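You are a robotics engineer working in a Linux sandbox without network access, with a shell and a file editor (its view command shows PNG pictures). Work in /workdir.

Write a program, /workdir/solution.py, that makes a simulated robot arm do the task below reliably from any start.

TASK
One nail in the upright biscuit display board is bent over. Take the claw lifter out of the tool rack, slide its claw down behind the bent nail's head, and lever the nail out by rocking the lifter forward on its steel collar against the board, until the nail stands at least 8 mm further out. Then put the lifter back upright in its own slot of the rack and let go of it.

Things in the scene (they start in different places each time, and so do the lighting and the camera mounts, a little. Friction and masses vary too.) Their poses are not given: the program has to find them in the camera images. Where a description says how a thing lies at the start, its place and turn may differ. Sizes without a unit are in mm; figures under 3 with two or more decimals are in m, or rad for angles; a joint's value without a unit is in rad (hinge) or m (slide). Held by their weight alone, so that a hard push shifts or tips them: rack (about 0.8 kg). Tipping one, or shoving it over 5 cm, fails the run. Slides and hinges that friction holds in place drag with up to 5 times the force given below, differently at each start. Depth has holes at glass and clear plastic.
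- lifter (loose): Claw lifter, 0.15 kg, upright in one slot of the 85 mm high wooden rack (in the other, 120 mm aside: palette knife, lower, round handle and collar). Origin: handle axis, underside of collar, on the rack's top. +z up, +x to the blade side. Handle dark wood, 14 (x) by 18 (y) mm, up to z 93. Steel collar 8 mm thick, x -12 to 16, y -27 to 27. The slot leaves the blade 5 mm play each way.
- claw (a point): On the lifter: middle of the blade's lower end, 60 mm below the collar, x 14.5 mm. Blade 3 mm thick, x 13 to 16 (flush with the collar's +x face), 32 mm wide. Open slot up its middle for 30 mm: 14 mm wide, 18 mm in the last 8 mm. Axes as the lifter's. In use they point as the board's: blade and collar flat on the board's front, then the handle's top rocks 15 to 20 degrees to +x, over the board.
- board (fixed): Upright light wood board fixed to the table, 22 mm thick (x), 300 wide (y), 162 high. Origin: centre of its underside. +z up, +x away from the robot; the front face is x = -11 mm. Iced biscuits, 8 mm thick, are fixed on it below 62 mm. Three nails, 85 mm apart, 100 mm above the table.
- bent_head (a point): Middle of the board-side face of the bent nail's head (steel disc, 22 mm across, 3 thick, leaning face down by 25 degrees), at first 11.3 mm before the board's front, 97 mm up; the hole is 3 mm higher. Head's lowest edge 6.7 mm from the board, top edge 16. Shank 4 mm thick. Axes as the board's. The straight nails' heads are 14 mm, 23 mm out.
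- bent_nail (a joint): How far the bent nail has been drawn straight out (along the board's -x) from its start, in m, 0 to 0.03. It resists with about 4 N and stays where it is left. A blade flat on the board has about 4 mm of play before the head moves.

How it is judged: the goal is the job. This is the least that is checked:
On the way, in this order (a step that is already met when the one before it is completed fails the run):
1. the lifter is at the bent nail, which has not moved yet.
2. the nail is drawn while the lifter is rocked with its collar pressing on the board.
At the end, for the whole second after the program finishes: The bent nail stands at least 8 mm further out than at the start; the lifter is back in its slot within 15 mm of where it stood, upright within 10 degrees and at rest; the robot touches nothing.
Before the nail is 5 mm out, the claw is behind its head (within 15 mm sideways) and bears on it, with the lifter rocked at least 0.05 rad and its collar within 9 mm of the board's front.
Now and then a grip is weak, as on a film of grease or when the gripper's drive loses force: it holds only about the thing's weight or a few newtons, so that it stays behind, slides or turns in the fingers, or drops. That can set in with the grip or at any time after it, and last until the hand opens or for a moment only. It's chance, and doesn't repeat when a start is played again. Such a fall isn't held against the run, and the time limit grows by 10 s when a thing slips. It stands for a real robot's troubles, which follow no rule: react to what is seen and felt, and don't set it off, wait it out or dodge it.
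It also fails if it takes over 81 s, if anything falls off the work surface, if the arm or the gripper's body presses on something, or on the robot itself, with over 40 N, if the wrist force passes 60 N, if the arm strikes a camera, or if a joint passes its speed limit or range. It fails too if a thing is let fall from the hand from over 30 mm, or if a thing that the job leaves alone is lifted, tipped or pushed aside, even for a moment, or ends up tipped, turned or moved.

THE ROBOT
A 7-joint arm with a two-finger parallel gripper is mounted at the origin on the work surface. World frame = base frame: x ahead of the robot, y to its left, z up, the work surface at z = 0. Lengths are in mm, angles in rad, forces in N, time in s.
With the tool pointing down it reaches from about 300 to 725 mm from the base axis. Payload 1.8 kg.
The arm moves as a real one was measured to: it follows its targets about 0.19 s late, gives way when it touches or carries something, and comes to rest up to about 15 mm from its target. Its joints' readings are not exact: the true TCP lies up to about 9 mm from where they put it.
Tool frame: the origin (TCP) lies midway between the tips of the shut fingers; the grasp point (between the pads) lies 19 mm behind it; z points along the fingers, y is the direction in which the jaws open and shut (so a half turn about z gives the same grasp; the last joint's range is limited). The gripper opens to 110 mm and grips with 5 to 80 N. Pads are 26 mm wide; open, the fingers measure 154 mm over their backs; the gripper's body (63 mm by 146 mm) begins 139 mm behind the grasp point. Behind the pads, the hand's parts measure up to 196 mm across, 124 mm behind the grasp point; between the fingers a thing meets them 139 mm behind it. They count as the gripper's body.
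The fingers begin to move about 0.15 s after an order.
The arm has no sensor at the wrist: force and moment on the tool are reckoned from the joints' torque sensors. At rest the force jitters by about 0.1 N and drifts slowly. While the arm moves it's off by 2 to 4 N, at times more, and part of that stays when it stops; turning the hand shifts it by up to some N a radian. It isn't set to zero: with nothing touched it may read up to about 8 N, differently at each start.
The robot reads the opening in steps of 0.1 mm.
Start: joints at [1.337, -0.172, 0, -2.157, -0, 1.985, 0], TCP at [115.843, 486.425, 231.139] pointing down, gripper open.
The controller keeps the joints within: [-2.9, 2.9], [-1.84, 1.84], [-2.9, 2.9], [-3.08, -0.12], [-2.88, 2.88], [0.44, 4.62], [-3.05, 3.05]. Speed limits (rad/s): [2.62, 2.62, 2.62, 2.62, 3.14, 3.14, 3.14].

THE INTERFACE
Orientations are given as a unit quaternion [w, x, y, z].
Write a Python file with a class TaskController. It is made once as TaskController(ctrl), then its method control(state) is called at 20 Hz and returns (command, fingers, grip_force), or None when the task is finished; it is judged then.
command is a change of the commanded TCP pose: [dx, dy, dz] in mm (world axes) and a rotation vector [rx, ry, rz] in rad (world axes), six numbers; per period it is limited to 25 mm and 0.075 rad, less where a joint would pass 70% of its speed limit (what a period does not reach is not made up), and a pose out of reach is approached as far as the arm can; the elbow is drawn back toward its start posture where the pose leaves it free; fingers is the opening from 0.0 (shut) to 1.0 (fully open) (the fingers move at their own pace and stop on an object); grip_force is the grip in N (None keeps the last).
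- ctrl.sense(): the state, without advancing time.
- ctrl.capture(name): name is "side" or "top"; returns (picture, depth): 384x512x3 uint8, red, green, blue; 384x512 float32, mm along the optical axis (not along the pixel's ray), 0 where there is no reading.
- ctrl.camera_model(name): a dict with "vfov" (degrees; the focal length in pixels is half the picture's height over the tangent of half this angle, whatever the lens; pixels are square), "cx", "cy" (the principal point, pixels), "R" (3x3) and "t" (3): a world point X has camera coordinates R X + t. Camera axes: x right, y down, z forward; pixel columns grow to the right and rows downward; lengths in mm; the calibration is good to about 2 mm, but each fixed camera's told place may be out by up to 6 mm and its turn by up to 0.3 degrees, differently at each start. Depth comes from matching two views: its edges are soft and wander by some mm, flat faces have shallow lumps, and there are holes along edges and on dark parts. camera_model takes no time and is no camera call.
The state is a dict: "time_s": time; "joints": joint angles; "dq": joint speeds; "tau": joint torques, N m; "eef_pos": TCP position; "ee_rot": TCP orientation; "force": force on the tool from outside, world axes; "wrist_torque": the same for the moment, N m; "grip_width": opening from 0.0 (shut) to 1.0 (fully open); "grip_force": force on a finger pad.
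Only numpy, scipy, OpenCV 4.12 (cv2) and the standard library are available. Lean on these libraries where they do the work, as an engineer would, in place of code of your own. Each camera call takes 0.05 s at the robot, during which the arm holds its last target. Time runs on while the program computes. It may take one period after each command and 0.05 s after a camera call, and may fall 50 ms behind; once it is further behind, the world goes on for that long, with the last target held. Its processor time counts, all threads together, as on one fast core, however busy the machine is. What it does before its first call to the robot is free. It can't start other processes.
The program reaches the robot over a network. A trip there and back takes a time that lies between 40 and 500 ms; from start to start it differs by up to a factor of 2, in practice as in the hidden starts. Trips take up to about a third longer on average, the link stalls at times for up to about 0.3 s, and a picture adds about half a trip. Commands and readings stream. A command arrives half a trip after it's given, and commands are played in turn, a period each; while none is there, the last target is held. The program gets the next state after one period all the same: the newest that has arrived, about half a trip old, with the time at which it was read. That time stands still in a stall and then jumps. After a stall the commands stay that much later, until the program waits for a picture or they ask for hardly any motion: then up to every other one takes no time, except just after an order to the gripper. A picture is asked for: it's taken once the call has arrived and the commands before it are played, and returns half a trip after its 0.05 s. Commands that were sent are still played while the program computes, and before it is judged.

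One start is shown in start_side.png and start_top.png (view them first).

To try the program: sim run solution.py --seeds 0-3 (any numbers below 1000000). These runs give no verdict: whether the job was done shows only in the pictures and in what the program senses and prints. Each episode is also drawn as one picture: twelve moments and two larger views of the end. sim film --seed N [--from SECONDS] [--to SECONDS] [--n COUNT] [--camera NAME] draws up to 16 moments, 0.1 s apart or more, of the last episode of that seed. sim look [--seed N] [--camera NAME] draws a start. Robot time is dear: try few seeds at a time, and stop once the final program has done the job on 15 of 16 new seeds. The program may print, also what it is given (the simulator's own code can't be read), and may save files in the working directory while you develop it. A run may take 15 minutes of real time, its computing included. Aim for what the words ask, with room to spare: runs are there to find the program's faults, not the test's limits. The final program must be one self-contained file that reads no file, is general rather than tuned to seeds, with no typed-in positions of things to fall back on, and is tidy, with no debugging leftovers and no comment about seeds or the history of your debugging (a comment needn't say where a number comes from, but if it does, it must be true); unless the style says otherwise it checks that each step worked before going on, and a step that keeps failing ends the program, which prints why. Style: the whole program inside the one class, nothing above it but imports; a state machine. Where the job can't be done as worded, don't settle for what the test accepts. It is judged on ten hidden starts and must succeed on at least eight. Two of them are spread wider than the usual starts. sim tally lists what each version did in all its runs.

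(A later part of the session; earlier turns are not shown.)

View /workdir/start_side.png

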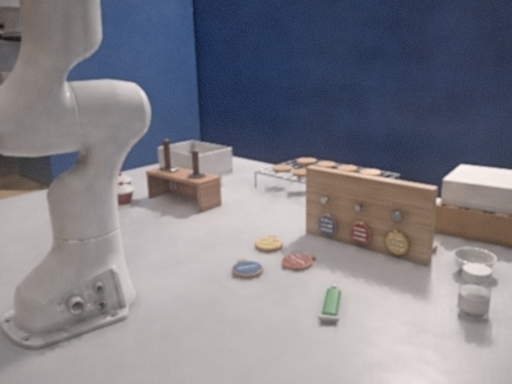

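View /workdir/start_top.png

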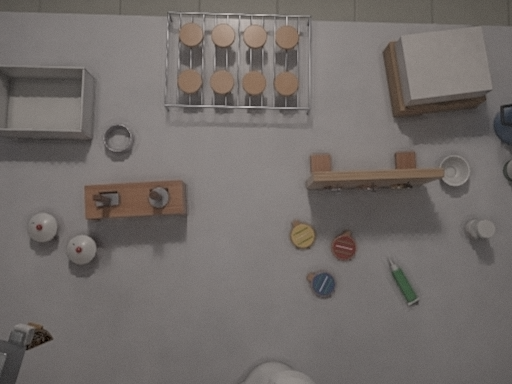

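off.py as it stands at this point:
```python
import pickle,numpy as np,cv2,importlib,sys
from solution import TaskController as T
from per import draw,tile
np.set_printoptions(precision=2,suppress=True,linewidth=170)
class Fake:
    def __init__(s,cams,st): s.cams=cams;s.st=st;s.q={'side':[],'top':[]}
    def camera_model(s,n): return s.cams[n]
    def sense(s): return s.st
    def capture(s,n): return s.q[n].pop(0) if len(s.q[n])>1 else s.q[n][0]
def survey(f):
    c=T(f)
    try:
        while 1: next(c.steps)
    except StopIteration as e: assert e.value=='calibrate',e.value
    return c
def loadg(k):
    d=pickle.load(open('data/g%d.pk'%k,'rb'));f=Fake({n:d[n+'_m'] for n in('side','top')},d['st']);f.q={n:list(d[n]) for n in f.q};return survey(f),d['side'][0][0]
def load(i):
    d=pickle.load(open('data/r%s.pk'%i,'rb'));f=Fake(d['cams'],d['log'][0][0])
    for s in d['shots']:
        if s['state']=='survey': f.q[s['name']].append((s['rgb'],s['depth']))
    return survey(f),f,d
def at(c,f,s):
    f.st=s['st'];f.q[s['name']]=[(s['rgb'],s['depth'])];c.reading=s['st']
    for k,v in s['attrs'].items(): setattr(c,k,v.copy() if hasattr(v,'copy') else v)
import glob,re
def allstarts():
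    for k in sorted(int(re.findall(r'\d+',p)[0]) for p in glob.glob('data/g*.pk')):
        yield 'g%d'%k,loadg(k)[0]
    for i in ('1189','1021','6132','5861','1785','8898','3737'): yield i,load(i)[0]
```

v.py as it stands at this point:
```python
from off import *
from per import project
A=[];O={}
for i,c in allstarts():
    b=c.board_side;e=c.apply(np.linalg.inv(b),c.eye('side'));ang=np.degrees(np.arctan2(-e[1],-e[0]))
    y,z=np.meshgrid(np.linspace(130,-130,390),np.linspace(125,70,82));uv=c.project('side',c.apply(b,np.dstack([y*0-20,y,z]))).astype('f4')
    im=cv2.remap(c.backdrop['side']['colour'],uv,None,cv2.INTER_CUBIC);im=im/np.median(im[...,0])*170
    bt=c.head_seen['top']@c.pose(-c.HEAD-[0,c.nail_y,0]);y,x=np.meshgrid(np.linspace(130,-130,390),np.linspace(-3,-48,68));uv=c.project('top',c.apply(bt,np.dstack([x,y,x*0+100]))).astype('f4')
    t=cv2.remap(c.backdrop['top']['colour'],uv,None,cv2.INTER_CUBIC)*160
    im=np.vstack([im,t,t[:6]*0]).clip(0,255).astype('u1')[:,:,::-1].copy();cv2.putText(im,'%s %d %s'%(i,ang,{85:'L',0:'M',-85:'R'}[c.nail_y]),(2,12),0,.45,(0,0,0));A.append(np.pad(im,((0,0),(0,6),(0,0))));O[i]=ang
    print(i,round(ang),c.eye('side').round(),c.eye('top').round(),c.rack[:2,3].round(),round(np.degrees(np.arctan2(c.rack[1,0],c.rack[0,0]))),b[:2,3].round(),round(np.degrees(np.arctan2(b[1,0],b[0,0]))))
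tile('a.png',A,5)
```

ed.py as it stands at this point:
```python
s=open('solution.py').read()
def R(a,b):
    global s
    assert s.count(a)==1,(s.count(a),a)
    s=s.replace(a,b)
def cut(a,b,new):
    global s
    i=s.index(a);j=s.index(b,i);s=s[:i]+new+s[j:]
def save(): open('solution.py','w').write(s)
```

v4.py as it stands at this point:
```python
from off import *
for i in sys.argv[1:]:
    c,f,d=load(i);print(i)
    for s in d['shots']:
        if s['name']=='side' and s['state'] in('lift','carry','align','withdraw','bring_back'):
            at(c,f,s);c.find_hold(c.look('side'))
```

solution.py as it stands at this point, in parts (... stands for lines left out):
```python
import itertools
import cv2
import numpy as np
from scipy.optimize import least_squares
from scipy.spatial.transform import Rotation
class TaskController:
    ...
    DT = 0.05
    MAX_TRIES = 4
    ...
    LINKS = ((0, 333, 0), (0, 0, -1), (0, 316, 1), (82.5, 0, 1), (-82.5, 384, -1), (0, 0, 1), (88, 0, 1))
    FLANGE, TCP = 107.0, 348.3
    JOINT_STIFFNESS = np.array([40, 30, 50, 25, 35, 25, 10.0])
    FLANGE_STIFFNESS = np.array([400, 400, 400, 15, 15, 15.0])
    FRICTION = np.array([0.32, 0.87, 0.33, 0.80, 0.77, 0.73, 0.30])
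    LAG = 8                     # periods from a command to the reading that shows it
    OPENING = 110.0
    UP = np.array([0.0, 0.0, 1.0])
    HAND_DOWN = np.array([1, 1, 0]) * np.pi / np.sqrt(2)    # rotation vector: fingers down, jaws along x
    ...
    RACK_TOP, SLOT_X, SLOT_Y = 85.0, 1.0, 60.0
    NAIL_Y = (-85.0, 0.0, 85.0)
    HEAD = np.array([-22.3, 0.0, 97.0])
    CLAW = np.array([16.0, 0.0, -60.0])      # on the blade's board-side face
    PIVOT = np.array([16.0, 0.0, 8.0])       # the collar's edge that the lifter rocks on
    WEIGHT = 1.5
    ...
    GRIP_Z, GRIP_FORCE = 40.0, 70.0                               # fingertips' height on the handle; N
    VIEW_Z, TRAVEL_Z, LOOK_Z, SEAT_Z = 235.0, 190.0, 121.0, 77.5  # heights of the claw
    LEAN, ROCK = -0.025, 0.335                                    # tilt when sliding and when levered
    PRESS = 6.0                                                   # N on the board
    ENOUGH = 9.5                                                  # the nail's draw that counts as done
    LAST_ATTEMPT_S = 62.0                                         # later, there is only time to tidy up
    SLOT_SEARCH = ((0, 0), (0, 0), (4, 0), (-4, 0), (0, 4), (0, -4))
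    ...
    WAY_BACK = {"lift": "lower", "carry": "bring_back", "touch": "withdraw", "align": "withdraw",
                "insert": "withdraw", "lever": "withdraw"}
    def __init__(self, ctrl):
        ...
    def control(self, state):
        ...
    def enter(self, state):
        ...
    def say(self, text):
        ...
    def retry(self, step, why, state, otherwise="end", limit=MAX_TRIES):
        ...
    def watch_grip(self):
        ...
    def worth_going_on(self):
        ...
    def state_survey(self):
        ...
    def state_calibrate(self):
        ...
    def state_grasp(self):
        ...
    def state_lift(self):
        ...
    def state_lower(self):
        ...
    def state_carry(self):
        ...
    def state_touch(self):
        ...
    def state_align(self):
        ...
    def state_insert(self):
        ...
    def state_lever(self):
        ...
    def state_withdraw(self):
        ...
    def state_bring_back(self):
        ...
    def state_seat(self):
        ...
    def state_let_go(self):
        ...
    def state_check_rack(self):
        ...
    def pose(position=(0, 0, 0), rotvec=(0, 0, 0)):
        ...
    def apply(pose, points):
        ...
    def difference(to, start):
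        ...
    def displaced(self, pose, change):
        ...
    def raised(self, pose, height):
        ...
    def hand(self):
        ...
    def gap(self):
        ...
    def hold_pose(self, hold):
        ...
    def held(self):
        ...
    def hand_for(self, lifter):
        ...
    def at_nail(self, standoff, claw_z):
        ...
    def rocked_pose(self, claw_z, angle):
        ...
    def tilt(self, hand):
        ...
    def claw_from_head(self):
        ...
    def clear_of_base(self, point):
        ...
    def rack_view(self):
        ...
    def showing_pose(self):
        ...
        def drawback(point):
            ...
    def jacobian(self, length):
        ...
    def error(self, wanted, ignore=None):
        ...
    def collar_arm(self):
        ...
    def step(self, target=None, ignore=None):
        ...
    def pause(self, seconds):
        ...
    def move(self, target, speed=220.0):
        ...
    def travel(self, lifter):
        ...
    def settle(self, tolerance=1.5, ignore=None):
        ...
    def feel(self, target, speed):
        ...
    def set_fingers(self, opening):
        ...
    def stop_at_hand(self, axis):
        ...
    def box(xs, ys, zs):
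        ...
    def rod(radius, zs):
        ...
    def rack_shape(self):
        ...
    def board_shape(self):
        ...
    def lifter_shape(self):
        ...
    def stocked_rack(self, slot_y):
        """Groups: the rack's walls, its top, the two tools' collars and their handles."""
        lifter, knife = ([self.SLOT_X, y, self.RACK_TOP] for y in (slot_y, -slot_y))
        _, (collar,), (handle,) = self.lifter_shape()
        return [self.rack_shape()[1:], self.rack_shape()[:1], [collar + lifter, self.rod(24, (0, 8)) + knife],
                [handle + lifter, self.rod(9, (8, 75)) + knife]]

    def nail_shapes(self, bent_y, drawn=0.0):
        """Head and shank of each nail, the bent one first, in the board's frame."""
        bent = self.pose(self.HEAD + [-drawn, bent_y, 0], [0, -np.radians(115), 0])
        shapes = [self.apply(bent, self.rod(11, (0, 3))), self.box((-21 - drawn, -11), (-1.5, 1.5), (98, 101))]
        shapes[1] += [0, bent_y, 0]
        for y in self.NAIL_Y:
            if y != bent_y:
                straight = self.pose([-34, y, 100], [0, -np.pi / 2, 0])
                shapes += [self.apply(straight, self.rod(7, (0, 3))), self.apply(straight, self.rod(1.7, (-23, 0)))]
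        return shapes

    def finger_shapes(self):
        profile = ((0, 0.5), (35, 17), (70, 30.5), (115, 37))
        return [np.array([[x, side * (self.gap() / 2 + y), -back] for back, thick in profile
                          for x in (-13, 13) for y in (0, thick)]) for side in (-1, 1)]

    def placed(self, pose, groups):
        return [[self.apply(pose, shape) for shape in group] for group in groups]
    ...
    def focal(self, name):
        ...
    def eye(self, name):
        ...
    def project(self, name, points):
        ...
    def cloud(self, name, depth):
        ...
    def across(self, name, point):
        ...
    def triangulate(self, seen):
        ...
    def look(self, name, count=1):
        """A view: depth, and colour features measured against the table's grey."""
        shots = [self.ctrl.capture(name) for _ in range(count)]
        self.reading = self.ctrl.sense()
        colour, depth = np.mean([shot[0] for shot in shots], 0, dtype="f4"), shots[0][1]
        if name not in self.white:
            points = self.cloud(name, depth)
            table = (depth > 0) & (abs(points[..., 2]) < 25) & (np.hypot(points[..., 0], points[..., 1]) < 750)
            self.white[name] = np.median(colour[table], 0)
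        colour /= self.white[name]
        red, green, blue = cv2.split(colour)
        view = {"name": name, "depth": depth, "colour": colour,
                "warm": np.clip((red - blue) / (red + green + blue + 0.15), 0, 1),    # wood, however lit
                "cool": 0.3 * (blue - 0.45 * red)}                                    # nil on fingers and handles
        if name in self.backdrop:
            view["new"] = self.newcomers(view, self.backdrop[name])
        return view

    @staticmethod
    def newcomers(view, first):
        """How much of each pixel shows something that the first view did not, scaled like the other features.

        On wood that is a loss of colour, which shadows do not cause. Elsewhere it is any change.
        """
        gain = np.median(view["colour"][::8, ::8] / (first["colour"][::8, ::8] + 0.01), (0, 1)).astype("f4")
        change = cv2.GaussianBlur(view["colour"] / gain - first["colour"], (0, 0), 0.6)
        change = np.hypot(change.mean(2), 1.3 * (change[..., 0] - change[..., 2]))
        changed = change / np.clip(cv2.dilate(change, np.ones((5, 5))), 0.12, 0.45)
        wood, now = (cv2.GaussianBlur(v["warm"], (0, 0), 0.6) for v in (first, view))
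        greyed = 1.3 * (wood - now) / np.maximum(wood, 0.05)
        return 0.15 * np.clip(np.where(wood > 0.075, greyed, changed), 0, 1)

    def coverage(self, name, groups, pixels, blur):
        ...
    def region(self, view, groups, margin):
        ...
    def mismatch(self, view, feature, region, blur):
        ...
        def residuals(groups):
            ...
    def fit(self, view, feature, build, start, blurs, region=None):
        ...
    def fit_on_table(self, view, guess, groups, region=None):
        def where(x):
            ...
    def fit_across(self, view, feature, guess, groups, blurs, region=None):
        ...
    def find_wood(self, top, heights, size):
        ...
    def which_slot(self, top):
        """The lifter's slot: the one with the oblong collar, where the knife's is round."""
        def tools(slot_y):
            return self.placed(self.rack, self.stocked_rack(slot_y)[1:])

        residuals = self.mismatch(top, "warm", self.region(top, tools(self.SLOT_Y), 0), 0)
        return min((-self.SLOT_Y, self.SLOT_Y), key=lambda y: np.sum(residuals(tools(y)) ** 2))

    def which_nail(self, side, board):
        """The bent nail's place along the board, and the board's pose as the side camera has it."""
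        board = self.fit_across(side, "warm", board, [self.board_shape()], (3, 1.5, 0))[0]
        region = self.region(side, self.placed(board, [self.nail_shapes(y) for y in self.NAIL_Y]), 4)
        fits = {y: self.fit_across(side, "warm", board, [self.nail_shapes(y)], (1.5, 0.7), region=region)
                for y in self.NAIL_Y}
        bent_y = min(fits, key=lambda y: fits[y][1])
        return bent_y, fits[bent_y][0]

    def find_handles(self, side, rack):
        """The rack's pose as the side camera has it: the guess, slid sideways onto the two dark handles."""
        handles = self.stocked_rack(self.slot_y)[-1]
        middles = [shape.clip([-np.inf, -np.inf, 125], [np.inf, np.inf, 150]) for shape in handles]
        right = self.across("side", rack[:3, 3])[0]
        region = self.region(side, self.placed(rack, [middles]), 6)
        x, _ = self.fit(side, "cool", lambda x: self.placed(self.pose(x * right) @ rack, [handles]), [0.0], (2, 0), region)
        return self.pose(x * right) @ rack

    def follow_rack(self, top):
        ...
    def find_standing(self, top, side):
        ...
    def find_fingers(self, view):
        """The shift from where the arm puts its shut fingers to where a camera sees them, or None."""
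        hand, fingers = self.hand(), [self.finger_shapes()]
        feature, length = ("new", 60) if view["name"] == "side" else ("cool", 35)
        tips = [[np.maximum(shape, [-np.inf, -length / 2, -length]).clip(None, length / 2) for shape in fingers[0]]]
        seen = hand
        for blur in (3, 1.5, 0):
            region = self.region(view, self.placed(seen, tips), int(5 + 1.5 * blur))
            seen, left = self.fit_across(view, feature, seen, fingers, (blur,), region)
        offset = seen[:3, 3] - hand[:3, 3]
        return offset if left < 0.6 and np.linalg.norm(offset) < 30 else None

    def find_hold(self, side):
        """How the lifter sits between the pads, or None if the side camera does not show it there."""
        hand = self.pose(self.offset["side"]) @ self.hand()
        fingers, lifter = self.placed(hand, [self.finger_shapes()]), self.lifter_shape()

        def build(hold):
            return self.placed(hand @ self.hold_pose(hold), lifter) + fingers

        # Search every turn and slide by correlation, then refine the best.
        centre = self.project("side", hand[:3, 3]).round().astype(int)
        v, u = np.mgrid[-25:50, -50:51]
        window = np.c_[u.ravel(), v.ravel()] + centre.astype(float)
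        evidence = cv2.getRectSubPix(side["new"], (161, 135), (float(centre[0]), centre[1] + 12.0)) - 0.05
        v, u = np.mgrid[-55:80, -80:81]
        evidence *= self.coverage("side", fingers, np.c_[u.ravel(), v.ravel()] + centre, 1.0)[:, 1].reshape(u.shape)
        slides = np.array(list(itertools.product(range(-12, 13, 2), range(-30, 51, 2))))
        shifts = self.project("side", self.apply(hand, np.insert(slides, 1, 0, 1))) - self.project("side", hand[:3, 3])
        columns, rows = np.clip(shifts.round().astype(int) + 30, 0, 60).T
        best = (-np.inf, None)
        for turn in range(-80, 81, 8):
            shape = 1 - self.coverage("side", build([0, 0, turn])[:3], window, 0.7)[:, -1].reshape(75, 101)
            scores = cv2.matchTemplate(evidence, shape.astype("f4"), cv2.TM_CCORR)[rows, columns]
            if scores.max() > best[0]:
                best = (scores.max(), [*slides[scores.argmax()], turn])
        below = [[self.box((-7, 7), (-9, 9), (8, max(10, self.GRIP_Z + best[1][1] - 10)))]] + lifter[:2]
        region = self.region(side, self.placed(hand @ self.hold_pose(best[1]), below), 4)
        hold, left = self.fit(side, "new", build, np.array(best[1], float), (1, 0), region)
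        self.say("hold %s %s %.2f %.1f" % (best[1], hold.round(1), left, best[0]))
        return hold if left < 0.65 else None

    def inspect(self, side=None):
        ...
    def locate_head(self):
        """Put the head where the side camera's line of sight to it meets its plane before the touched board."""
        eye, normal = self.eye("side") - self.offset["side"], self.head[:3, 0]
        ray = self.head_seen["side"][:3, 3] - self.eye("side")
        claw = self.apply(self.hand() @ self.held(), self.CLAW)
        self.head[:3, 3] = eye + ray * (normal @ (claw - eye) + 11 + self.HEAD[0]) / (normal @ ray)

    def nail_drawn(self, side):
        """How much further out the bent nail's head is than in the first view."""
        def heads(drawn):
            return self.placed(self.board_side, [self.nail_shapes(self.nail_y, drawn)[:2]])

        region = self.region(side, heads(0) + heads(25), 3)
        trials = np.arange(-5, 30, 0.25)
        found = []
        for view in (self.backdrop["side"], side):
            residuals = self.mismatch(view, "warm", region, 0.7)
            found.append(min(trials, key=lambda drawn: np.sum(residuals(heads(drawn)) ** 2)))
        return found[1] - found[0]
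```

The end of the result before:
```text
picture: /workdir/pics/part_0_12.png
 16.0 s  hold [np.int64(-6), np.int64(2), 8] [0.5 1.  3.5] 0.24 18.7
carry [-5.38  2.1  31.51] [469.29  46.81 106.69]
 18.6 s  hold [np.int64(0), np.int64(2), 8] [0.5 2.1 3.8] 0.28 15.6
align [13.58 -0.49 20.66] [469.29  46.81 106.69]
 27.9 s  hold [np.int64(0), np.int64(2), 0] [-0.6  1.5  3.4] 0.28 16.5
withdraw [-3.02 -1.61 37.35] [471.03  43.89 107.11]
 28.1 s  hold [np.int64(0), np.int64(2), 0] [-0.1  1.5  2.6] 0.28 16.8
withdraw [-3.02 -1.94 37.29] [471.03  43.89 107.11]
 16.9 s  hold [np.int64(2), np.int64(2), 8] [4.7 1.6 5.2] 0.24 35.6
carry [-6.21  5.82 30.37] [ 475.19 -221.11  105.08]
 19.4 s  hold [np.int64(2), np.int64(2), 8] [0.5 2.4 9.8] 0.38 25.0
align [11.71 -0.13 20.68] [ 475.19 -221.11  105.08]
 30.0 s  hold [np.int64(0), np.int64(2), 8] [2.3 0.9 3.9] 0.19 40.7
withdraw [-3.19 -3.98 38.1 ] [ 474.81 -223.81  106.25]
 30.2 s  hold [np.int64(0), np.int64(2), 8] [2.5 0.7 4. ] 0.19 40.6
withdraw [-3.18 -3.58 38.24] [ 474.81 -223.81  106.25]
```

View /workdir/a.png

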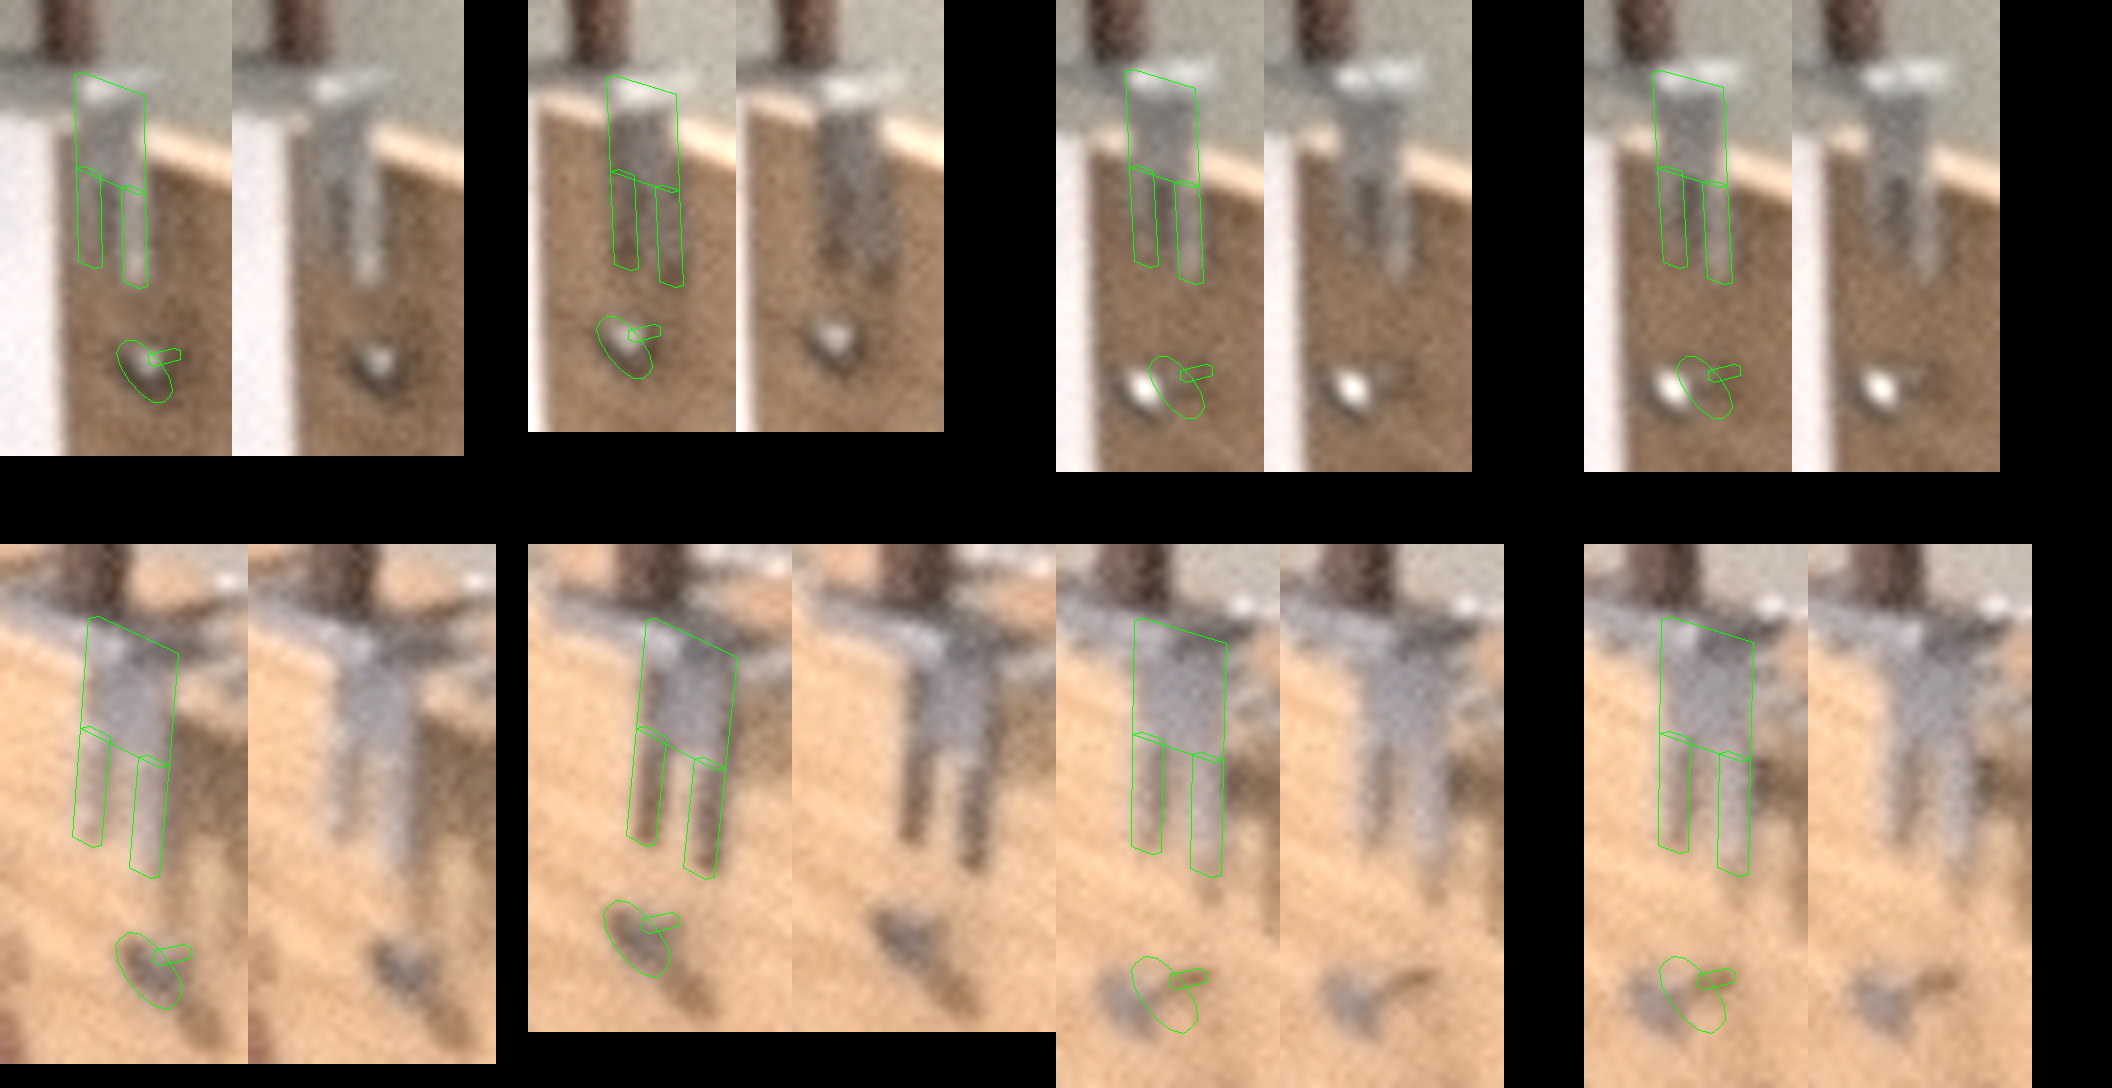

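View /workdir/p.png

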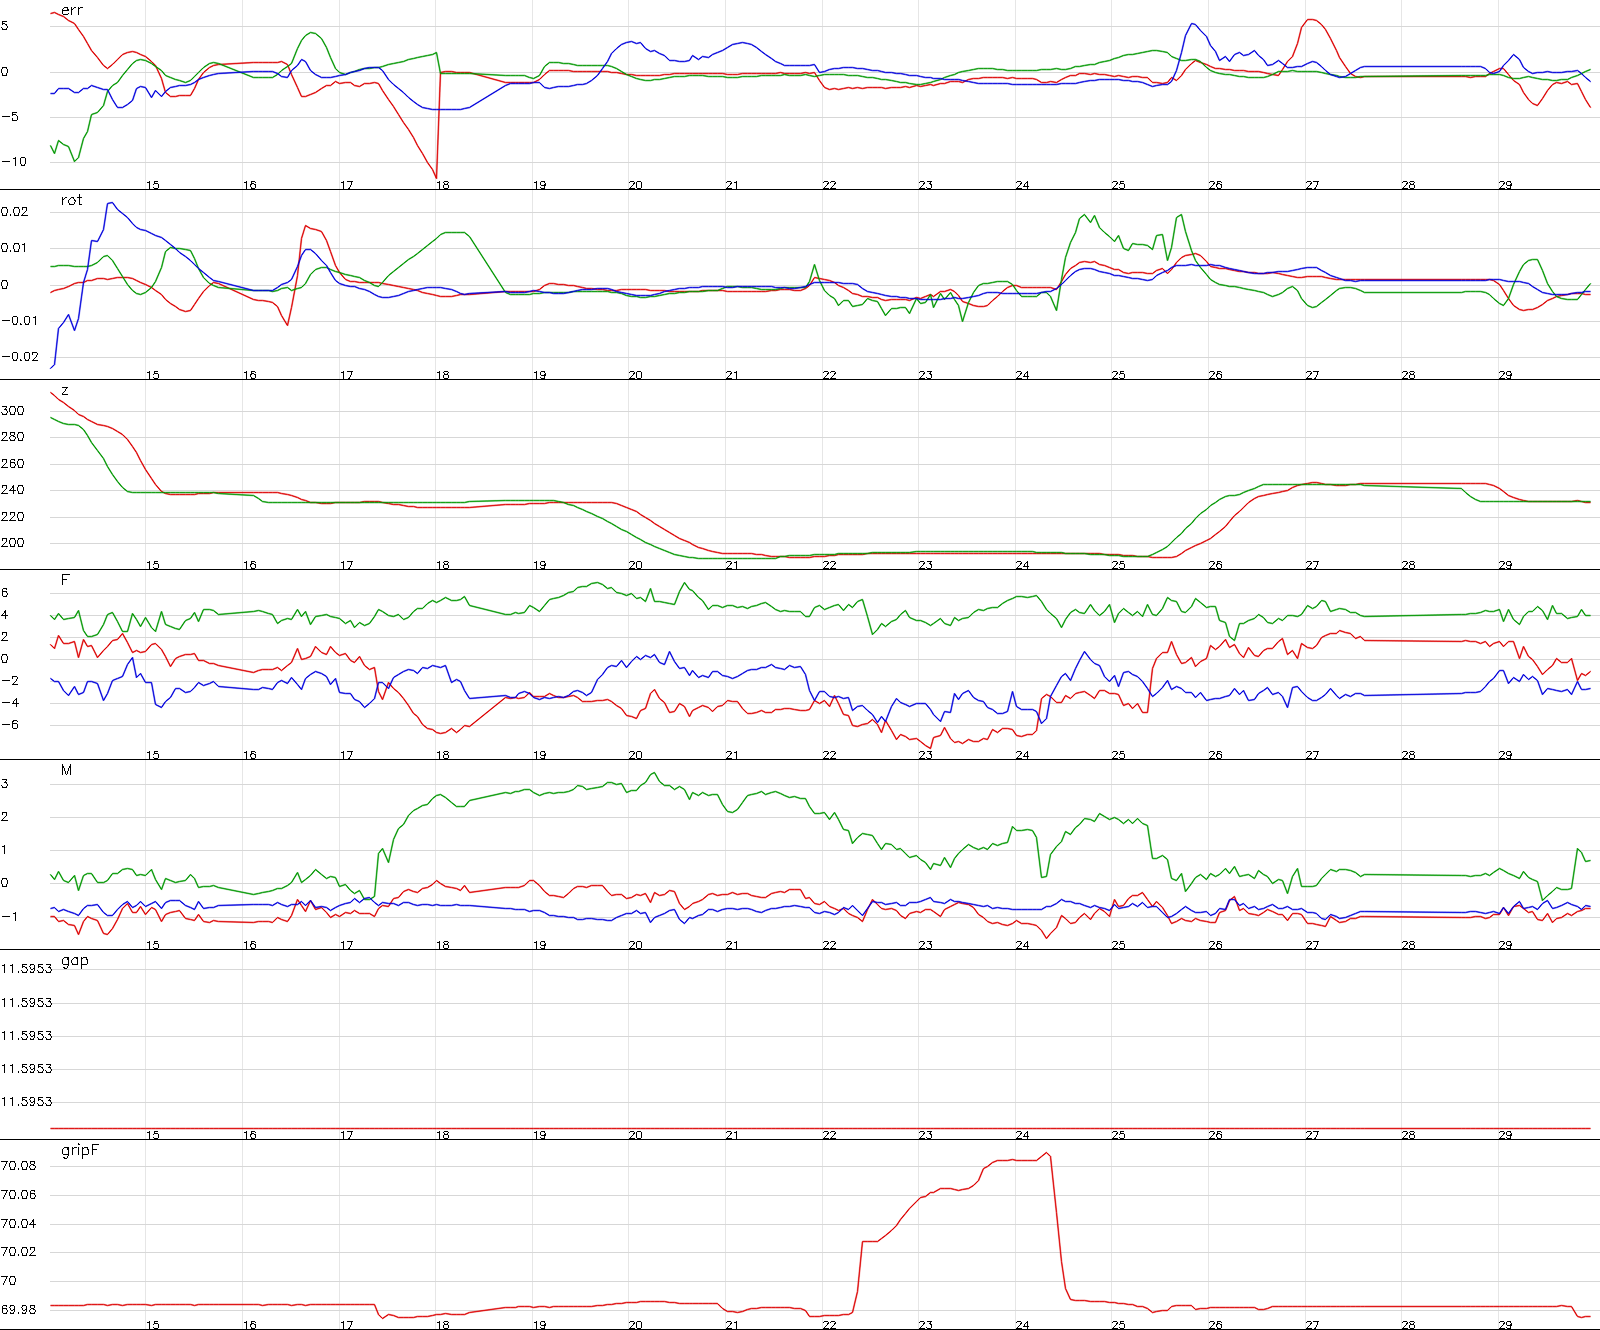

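```bash
cd /workdir; cat > v.py <<'E'
from off import *
import os
if not os.path.exists('lab.pk'):
    L={i:c.nail_y for i,c in allstarts()};L.update({'g16948':85.,'g18134':0.,'g18657':0.,'5861':85.});pickle.dump(L,open('lab.pk','wb'))
L=pickle.load(open('lab.pk','rb'));A=[];RES=[]
from scipy.ndimage import median_filter
for i,c in allstarts():
    s=c.backdrop['side'];bt=c.head_seen['top']@c.pose(-c.HEAD-[0,c.nail_y,0]);b=c.fit_across(s,'warm',bt,[c.board_shape()],(3,1.5,0))[0]
    e=c.apply(np.linalg.inv(b),c.eye('side'));ang=np.degrees(np.arctan2(-e[1],-e[0]))
    face=np.zeros((384,512),'u1');cv2.fillConvexPoly(face,cv2.convexHull(c.project('side',c.apply(b,c.box((-11,),(-150,150),(66,162)))).round().astype('i4')),1);face=cv2.erode(face,np.ones((7,7)))
    rg=c.region(s,c.placed(b,[c.nail_shapes(y) for y in c.NAIL_Y]),4);k=face[rg]>0;rg=(rg[0][k],rg[1][k])
    lum=s['colour'].mean(2)
    def base(im):
        w=face.astype('f4');m=cv2.GaussianBlur(im*w,(0,0),5)/(cv2.GaussianBlur(w,(0,0),5)+1e-6)
        return cv2.medianBlur((np.where(face,im,m)/im[face>0].mean()*100).clip(0,255).astype('u1'),17)/100*im[face>0].mean()
    dw=1-s['warm']/(base(s['warm'])+1e-3);dl=lum/(base(lum)+1e-3)-1;o=[]
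    for wl in (0,.7,1.5):
        s['f']=(.15*np.hypot(np.clip(cv2.GaussianBlur(dw,(0,0),.5),0,1),wl*dl.clip(-.4,.4))).astype('f4')
        def G(y):
            n=c.nail_shapes(y);return [n[1::2],n[0::2]]
        F={y:c.fit_across(s,'f',b,G(y),(1.5,.7),rg) for y in c.NAIL_Y}
        t=F[L[i]];m=min(F[y][1] for y in F if y!=L[i])/t[1];o.append((m,*(c.across('side',b[:3,3])@(t[0]-b)[:3,3]),t[1]))
    RES.append(o)
    if ang>45 or min(x[0] for x in o)<1.8: print(i,round(ang),*np.array(o))
RES=np.array(RES);print(RES.min(0),RES.mean(0),RES.std(0),sep='\n')
E
OMP_NUM_THREADS=1 python3 v.py
```

```text
g5 43 [ 3.22  4.16 -0.04  0.14] [2.76 3.81 0.68 0.16] [1.74 2.98 1.68 0.27]
g10728 58 [2.86 1.37 2.8  0.21] [2.77 1.85 3.17 0.22] [2.34 2.55 3.63 0.24]
g10974 50 [1.62 2.55 0.69 0.35] [2.29 2.76 1.67 0.23] [2.7  2.87 2.62 0.19]
g12125 49 [ 3.72  2.32 -0.14  0.17] [3.65 2.38 0.04 0.16] [3.29 2.53 0.43 0.17]
g12830 28 [ 1.86 -0.11  1.61  0.2 ] [ 1.82 -0.1   2.17  0.2 ] [ 1.65 -0.25  3.18  0.22]
g13211 35 [ 3.01  2.   -2.07  0.13] [ 2.68  2.07 -1.76  0.14] [ 1.58  2.12 -1.23  0.22]
g13983 45 [ 1.99  1.04 -1.04  0.26] [ 2.14  1.2  -0.74  0.22] [ 2.16  1.43 -0.36  0.21]
g16607 47 [ 6.59  1.18 -1.96  0.09] [ 6.54  1.31 -1.6   0.09] [ 3.74  1.5  -0.9   0.15]
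g16660 50 [ 2.87  1.44 -0.92  0.25] [ 2.72  1.55 -0.67  0.25] [ 2.19  1.85 -0.2   0.26]
g16948 56 [ 1.09  3.78 -1.61  0.53] [ 1.31  3.26 -1.18  0.4 ] [ 1.63  3.08 -0.8   0.32]
g17893 48 [ 3.02 -0.17 -2.02  0.17] [ 3.67  0.11 -1.94  0.13] [ 3.36  0.52 -2.02  0.15]
g18134 70 [1.1  0.11 3.24 0.31] [1.62 0.77 4.45 0.24] [1.53 0.86 5.18 0.24]
g18657 54 [0.9  1.2  0.2  0.54] [1.21 0.16 0.75 0.4 ] [ 1.87 -0.3   1.11  0.27]
g19466 52 [ 3.38 -2.24  1.35  0.19] [ 3.38 -2.14  1.51  0.18] [ 2.79 -1.89  1.83  0.21]
6132 51 [2.11 3.32 2.04 0.33] [3.16 3.07 2.54 0.19] [3.29 2.61 3.24 0.15]
5861 60 [ 1.12  3.73 -0.7   0.37] [1.46 2.59 0.58 0.29] [1.92 1.19 2.24 0.25]
1785 51 [3.12 1.24 0.39 0.16] [4.09 1.1  0.62 0.12] [4.2  0.95 0.9  0.12]
[[ 0.9  -2.24 -3.24  0.02]
 [ 1.21 -2.14 -3.14  0.02]
 [ 1.53 -1.89 -3.02  0.04]]
[[4.77 1.4  0.3  0.15]
 [4.8  1.44 0.53 0.13]
 [3.63 1.58 0.81 0.15]]
[[2.74 1.34 1.61 0.12]
 [2.66 1.26 1.65 0.09]
 [1.4  1.22 1.73 0.07]]
```

```bash
cd /workdir; python3 - <<'E'
from ed import *
cut("    def nail_shapes","    def finger_shapes",'''    def nail_shapes(self, bent_y, drawn=0.0):
        """Groups: the shanks and the heads, the bent nail's first, in the board's frame."""
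        bent = self.pose(self.HEAD + [-drawn, bent_y, 0], [0, -np.radians(115), 0])
        shanks = [self.box((-21 - drawn, -11), (bent_y - 1.5, bent_y + 1.5), (98, 101))]
        heads = [self.apply(bent, self.rod(11, (0, 3)))]
        for y in self.NAIL_Y:
            if y != bent_y:
                straight = self.pose([-34, y, 100], [0, -np.pi / 2, 0])
                shanks.append(self.apply(straight, self.rod(1.7, (-23, 0))))
                heads.append(self.apply(straight, self.rod(7, (0, 3))))
        return [shanks, heads]

''')
cut("    def which_nail","    def find_handles",'''    def mark_steel(self, side, board, groups, margin):
        """Add the feature "steel" (unlike the wood around) to a view; return the board's pixels near the shapes."""
        face = np.zeros(side["depth"].shape, "u1")
        corners = self.project("side", self.apply(board, self.box((-11,), (-150, 150), (66, 162))))
        cv2.fillConvexPoly(face, cv2.convexHull(corners.round().astype("i4")), 1)
        face = cv2.erode(face, np.ones((7, 7)))

        def against_wood(image):
            image = image / image[face > 0].mean()
            spread = cv2.GaussianBlur(image * face, (0, 0), 5) / (cv2.GaussianBlur(face.astype("f4"), (0, 0), 5) + 1e-6)
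            wood = cv2.medianBlur((100 * np.where(face, image, spread)).clip(1, 255).astype("u1"), 17)
            return 100 * image / wood - 1

        greyer = np.clip(-cv2.GaussianBlur(against_wood(side["warm"]), (0, 0), 0.5), 0, 1)
        shade = np.clip(against_wood(side["colour"].mean(2)), -0.4, 0.4)
        side["steel"] = 0.15 * np.hypot(greyer, 1.3 * shade)
        rows, columns = self.region(side, self.placed(board, groups), margin)
        on_face = face[rows, columns] > 0
        return rows[on_face], columns[on_face]

    def which_nail(self, side, board):
        """The bent nail's place along the board, and the board's pose as the side camera has it."""
        board = self.fit_across(side, "warm", board, [self.board_shape()], (3, 1.5, 0))[0]
        region = self.mark_steel(side, board, sum((self.nail_shapes(y) for y in self.NAIL_Y), []), 4)
        fits = {y: self.fit_across(side, "steel", board, self.nail_shapes(y), (1.5, 0.7), region) for y in self.NAIL_Y}
        bent_y = min(fits, key=lambda y: fits[y][1])
        return bent_y, fits[bent_y][0]

''')
import ed
ed.s=ed.s[:ed.s.index("    def nail_drawn")]+'''    def nail_drawn(self, side):
        """How much further out the bent nail's head is than in the first view."""
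        def nail(drawn):
            return [group[:1] for group in self.nail_shapes(self.nail_y, drawn)]

        trials, found = np.arange(-4, 24, 0.25), []
        for view in (self.backdrop["side"], side):
            region = self.mark_steel(view, self.board_side, nail(0) + nail(20), 3)
            steel = cv2.GaussianBlur(view["steel"], (0, 0), 0.7)[region]
            pixels = np.transpose(region[::-1]).astype(float)
            heads = np.array([self.coverage("side", self.placed(self.board_side, nail(drawn)), pixels, 1.2)
                              @ [0.4, 1, 0] for drawn in trials])
            level = 0.5 * steel.max() if not found else level
            found.append(trials[np.argmax(heads @ (steel - 0.5 * level) )])
        return found[1] - found[0]
'''
R('''            view["new"] = self.newcomers(view, self.backdrop[name])
        return view

    @staticmethod
    def newcomers(view, first):
        """How much of each pixel shows something that the first view did not, scaled like the other features.

        On wood that is a loss of colour, which shadows do not cause. Elsewhere it is any change.
        """
''','''            self.compare(view, self.backdrop[name])
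        return view

    @staticmethod
    def compare(view, first):
        """Add how much of each pixel is taken by a finger ("orange") or by anything not in the first view ("new").

        On wood, "new" is a loss of colour, which shadows do not cause. Elsewhere it is any change.
        """
''')
R('''        return 0.15 * np.clip(np.where(wood > 0.075, greyed, changed), 0, 1)
''','''        view["new"] = 0.15 * np.clip(np.where(wood > 0.075, greyed, changed), 0, 1)
        ground = gain.mean() * np.maximum(cv2.GaussianBlur(first["cool"], (0, 0), 0.8), 0.02)
        view["orange"] = 0.15 * np.clip(1 - view["cool"] / ground, 0, 1)
''')
R('("new", 60) if view["name"] == "side"','("orange", 130) if view["name"] == "side"')
R("(float(centre[0]), centre[1] + 12.0)) - 0.05","(float(centre[0]), centre[1] + 12.0))")
R("        slides = np.array(","        evidence -= cv2.GaussianBlur(evidence, (0, 0), 4)\n        slides = np.array(")
R("[*slides[scores.argmax()], turn]","[*slides[scores.argmax()].tolist(), turn]")
save()
E
cat > v4.py <<'E'
from off import *
B=[]
for i in '4189 5477 3540 5922 5184 0890 1552 1013 1189 1021 6132 5861 1785 8898 3737'.split():
    c,f,d=load(i);off={};c.say=lambda t:0;H=[];dr=[];res=''
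    for s in d['shots']:
        if s['state']=='calibrate':
            at(c,f,s);n=s['name'];off[n]=c.find_fingers(c.look(n))
            if n=='side':B.append(draw(c.cams[n],s['rgb'],c.placed(c.pose(off[n])@c.hand(),[c.finger_shapes()]),5))
    c.offset=off;sl=c.triangulate(c.slot_seen);hd=c.triangulate(c.head_seen);hs=dict(c.head_seen);ny=c.nail_y
    c.reading=[l for l in d['log'] if l[3]=='lift'][0][0];pred=(np.linalg.inv(c.hand())@sl)[:3,3]-[0,0,40]
    for s in d['shots']:
        if s['name']=='side' and s['state'] in('lift','carry','align','withdraw','bring_back') and len(H)<7:
            at(c,f,s);c.offset=off;c.nail_y=ny;v=c.look('side');h=c.find_hold(v);H.append(h if h is not None else np.full(3,99.))
            if s['state']=='withdraw': dr.append(float(c.nail_drawn(v)))
            if s['state']=='align' and not res:
                c.hold=h;c.head=hd.copy();c.locate_head();a1=c.claw_from_head()[1];dx=c.apply(np.linalg.inv(hd),c.head[:3,3])
                c.hold=H[0];ey=c.eye('top')-off['top'];r=hs['top'][:3,3]-c.eye('top');c.head[:3,3]=ey+r*(c.head[2,3]-ey[2])/r[2];a2=c.claw_from_head()
                e=c.apply(np.linalg.inv(hd),c.eye('side'));res='ang %d aside side %.1f top %.1f  top x err %.1f  head z %.1f'%(np.degrees(np.arctan2(-e[1],-e[0])),a1,a2[1],a2[0]-11.3,c.head[2,3])
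    print(i,off['side'].round(1),'pred',pred.round(1),res,'drawn',dr);print('     ',*np.round(H,1))
tile('b.png',B,8)
E
OMP_NUM_THREADS=1 python3 v4.py
```

View /workdir/b.png

```text
Traceback (most recent call last):
  File "/workdir/v4.py", line 16, in <module>
    c.hold=h;c.head=hd.copy();c.locate_head();a1=c.claw_from_head()[1];dx=c.apply(np.linalg.inv(hd),c.head[:3,3])
                              ~~~~~~~~~~~~~^^
  File "/workdir/solution.py", line 860, in locate_head
    claw = self.apply(self.hand() @ self.held(), self.CLAW)
                                    ~~~~~~~~~^^
TypeError: 'numpy.ndarray' object is not callable
```

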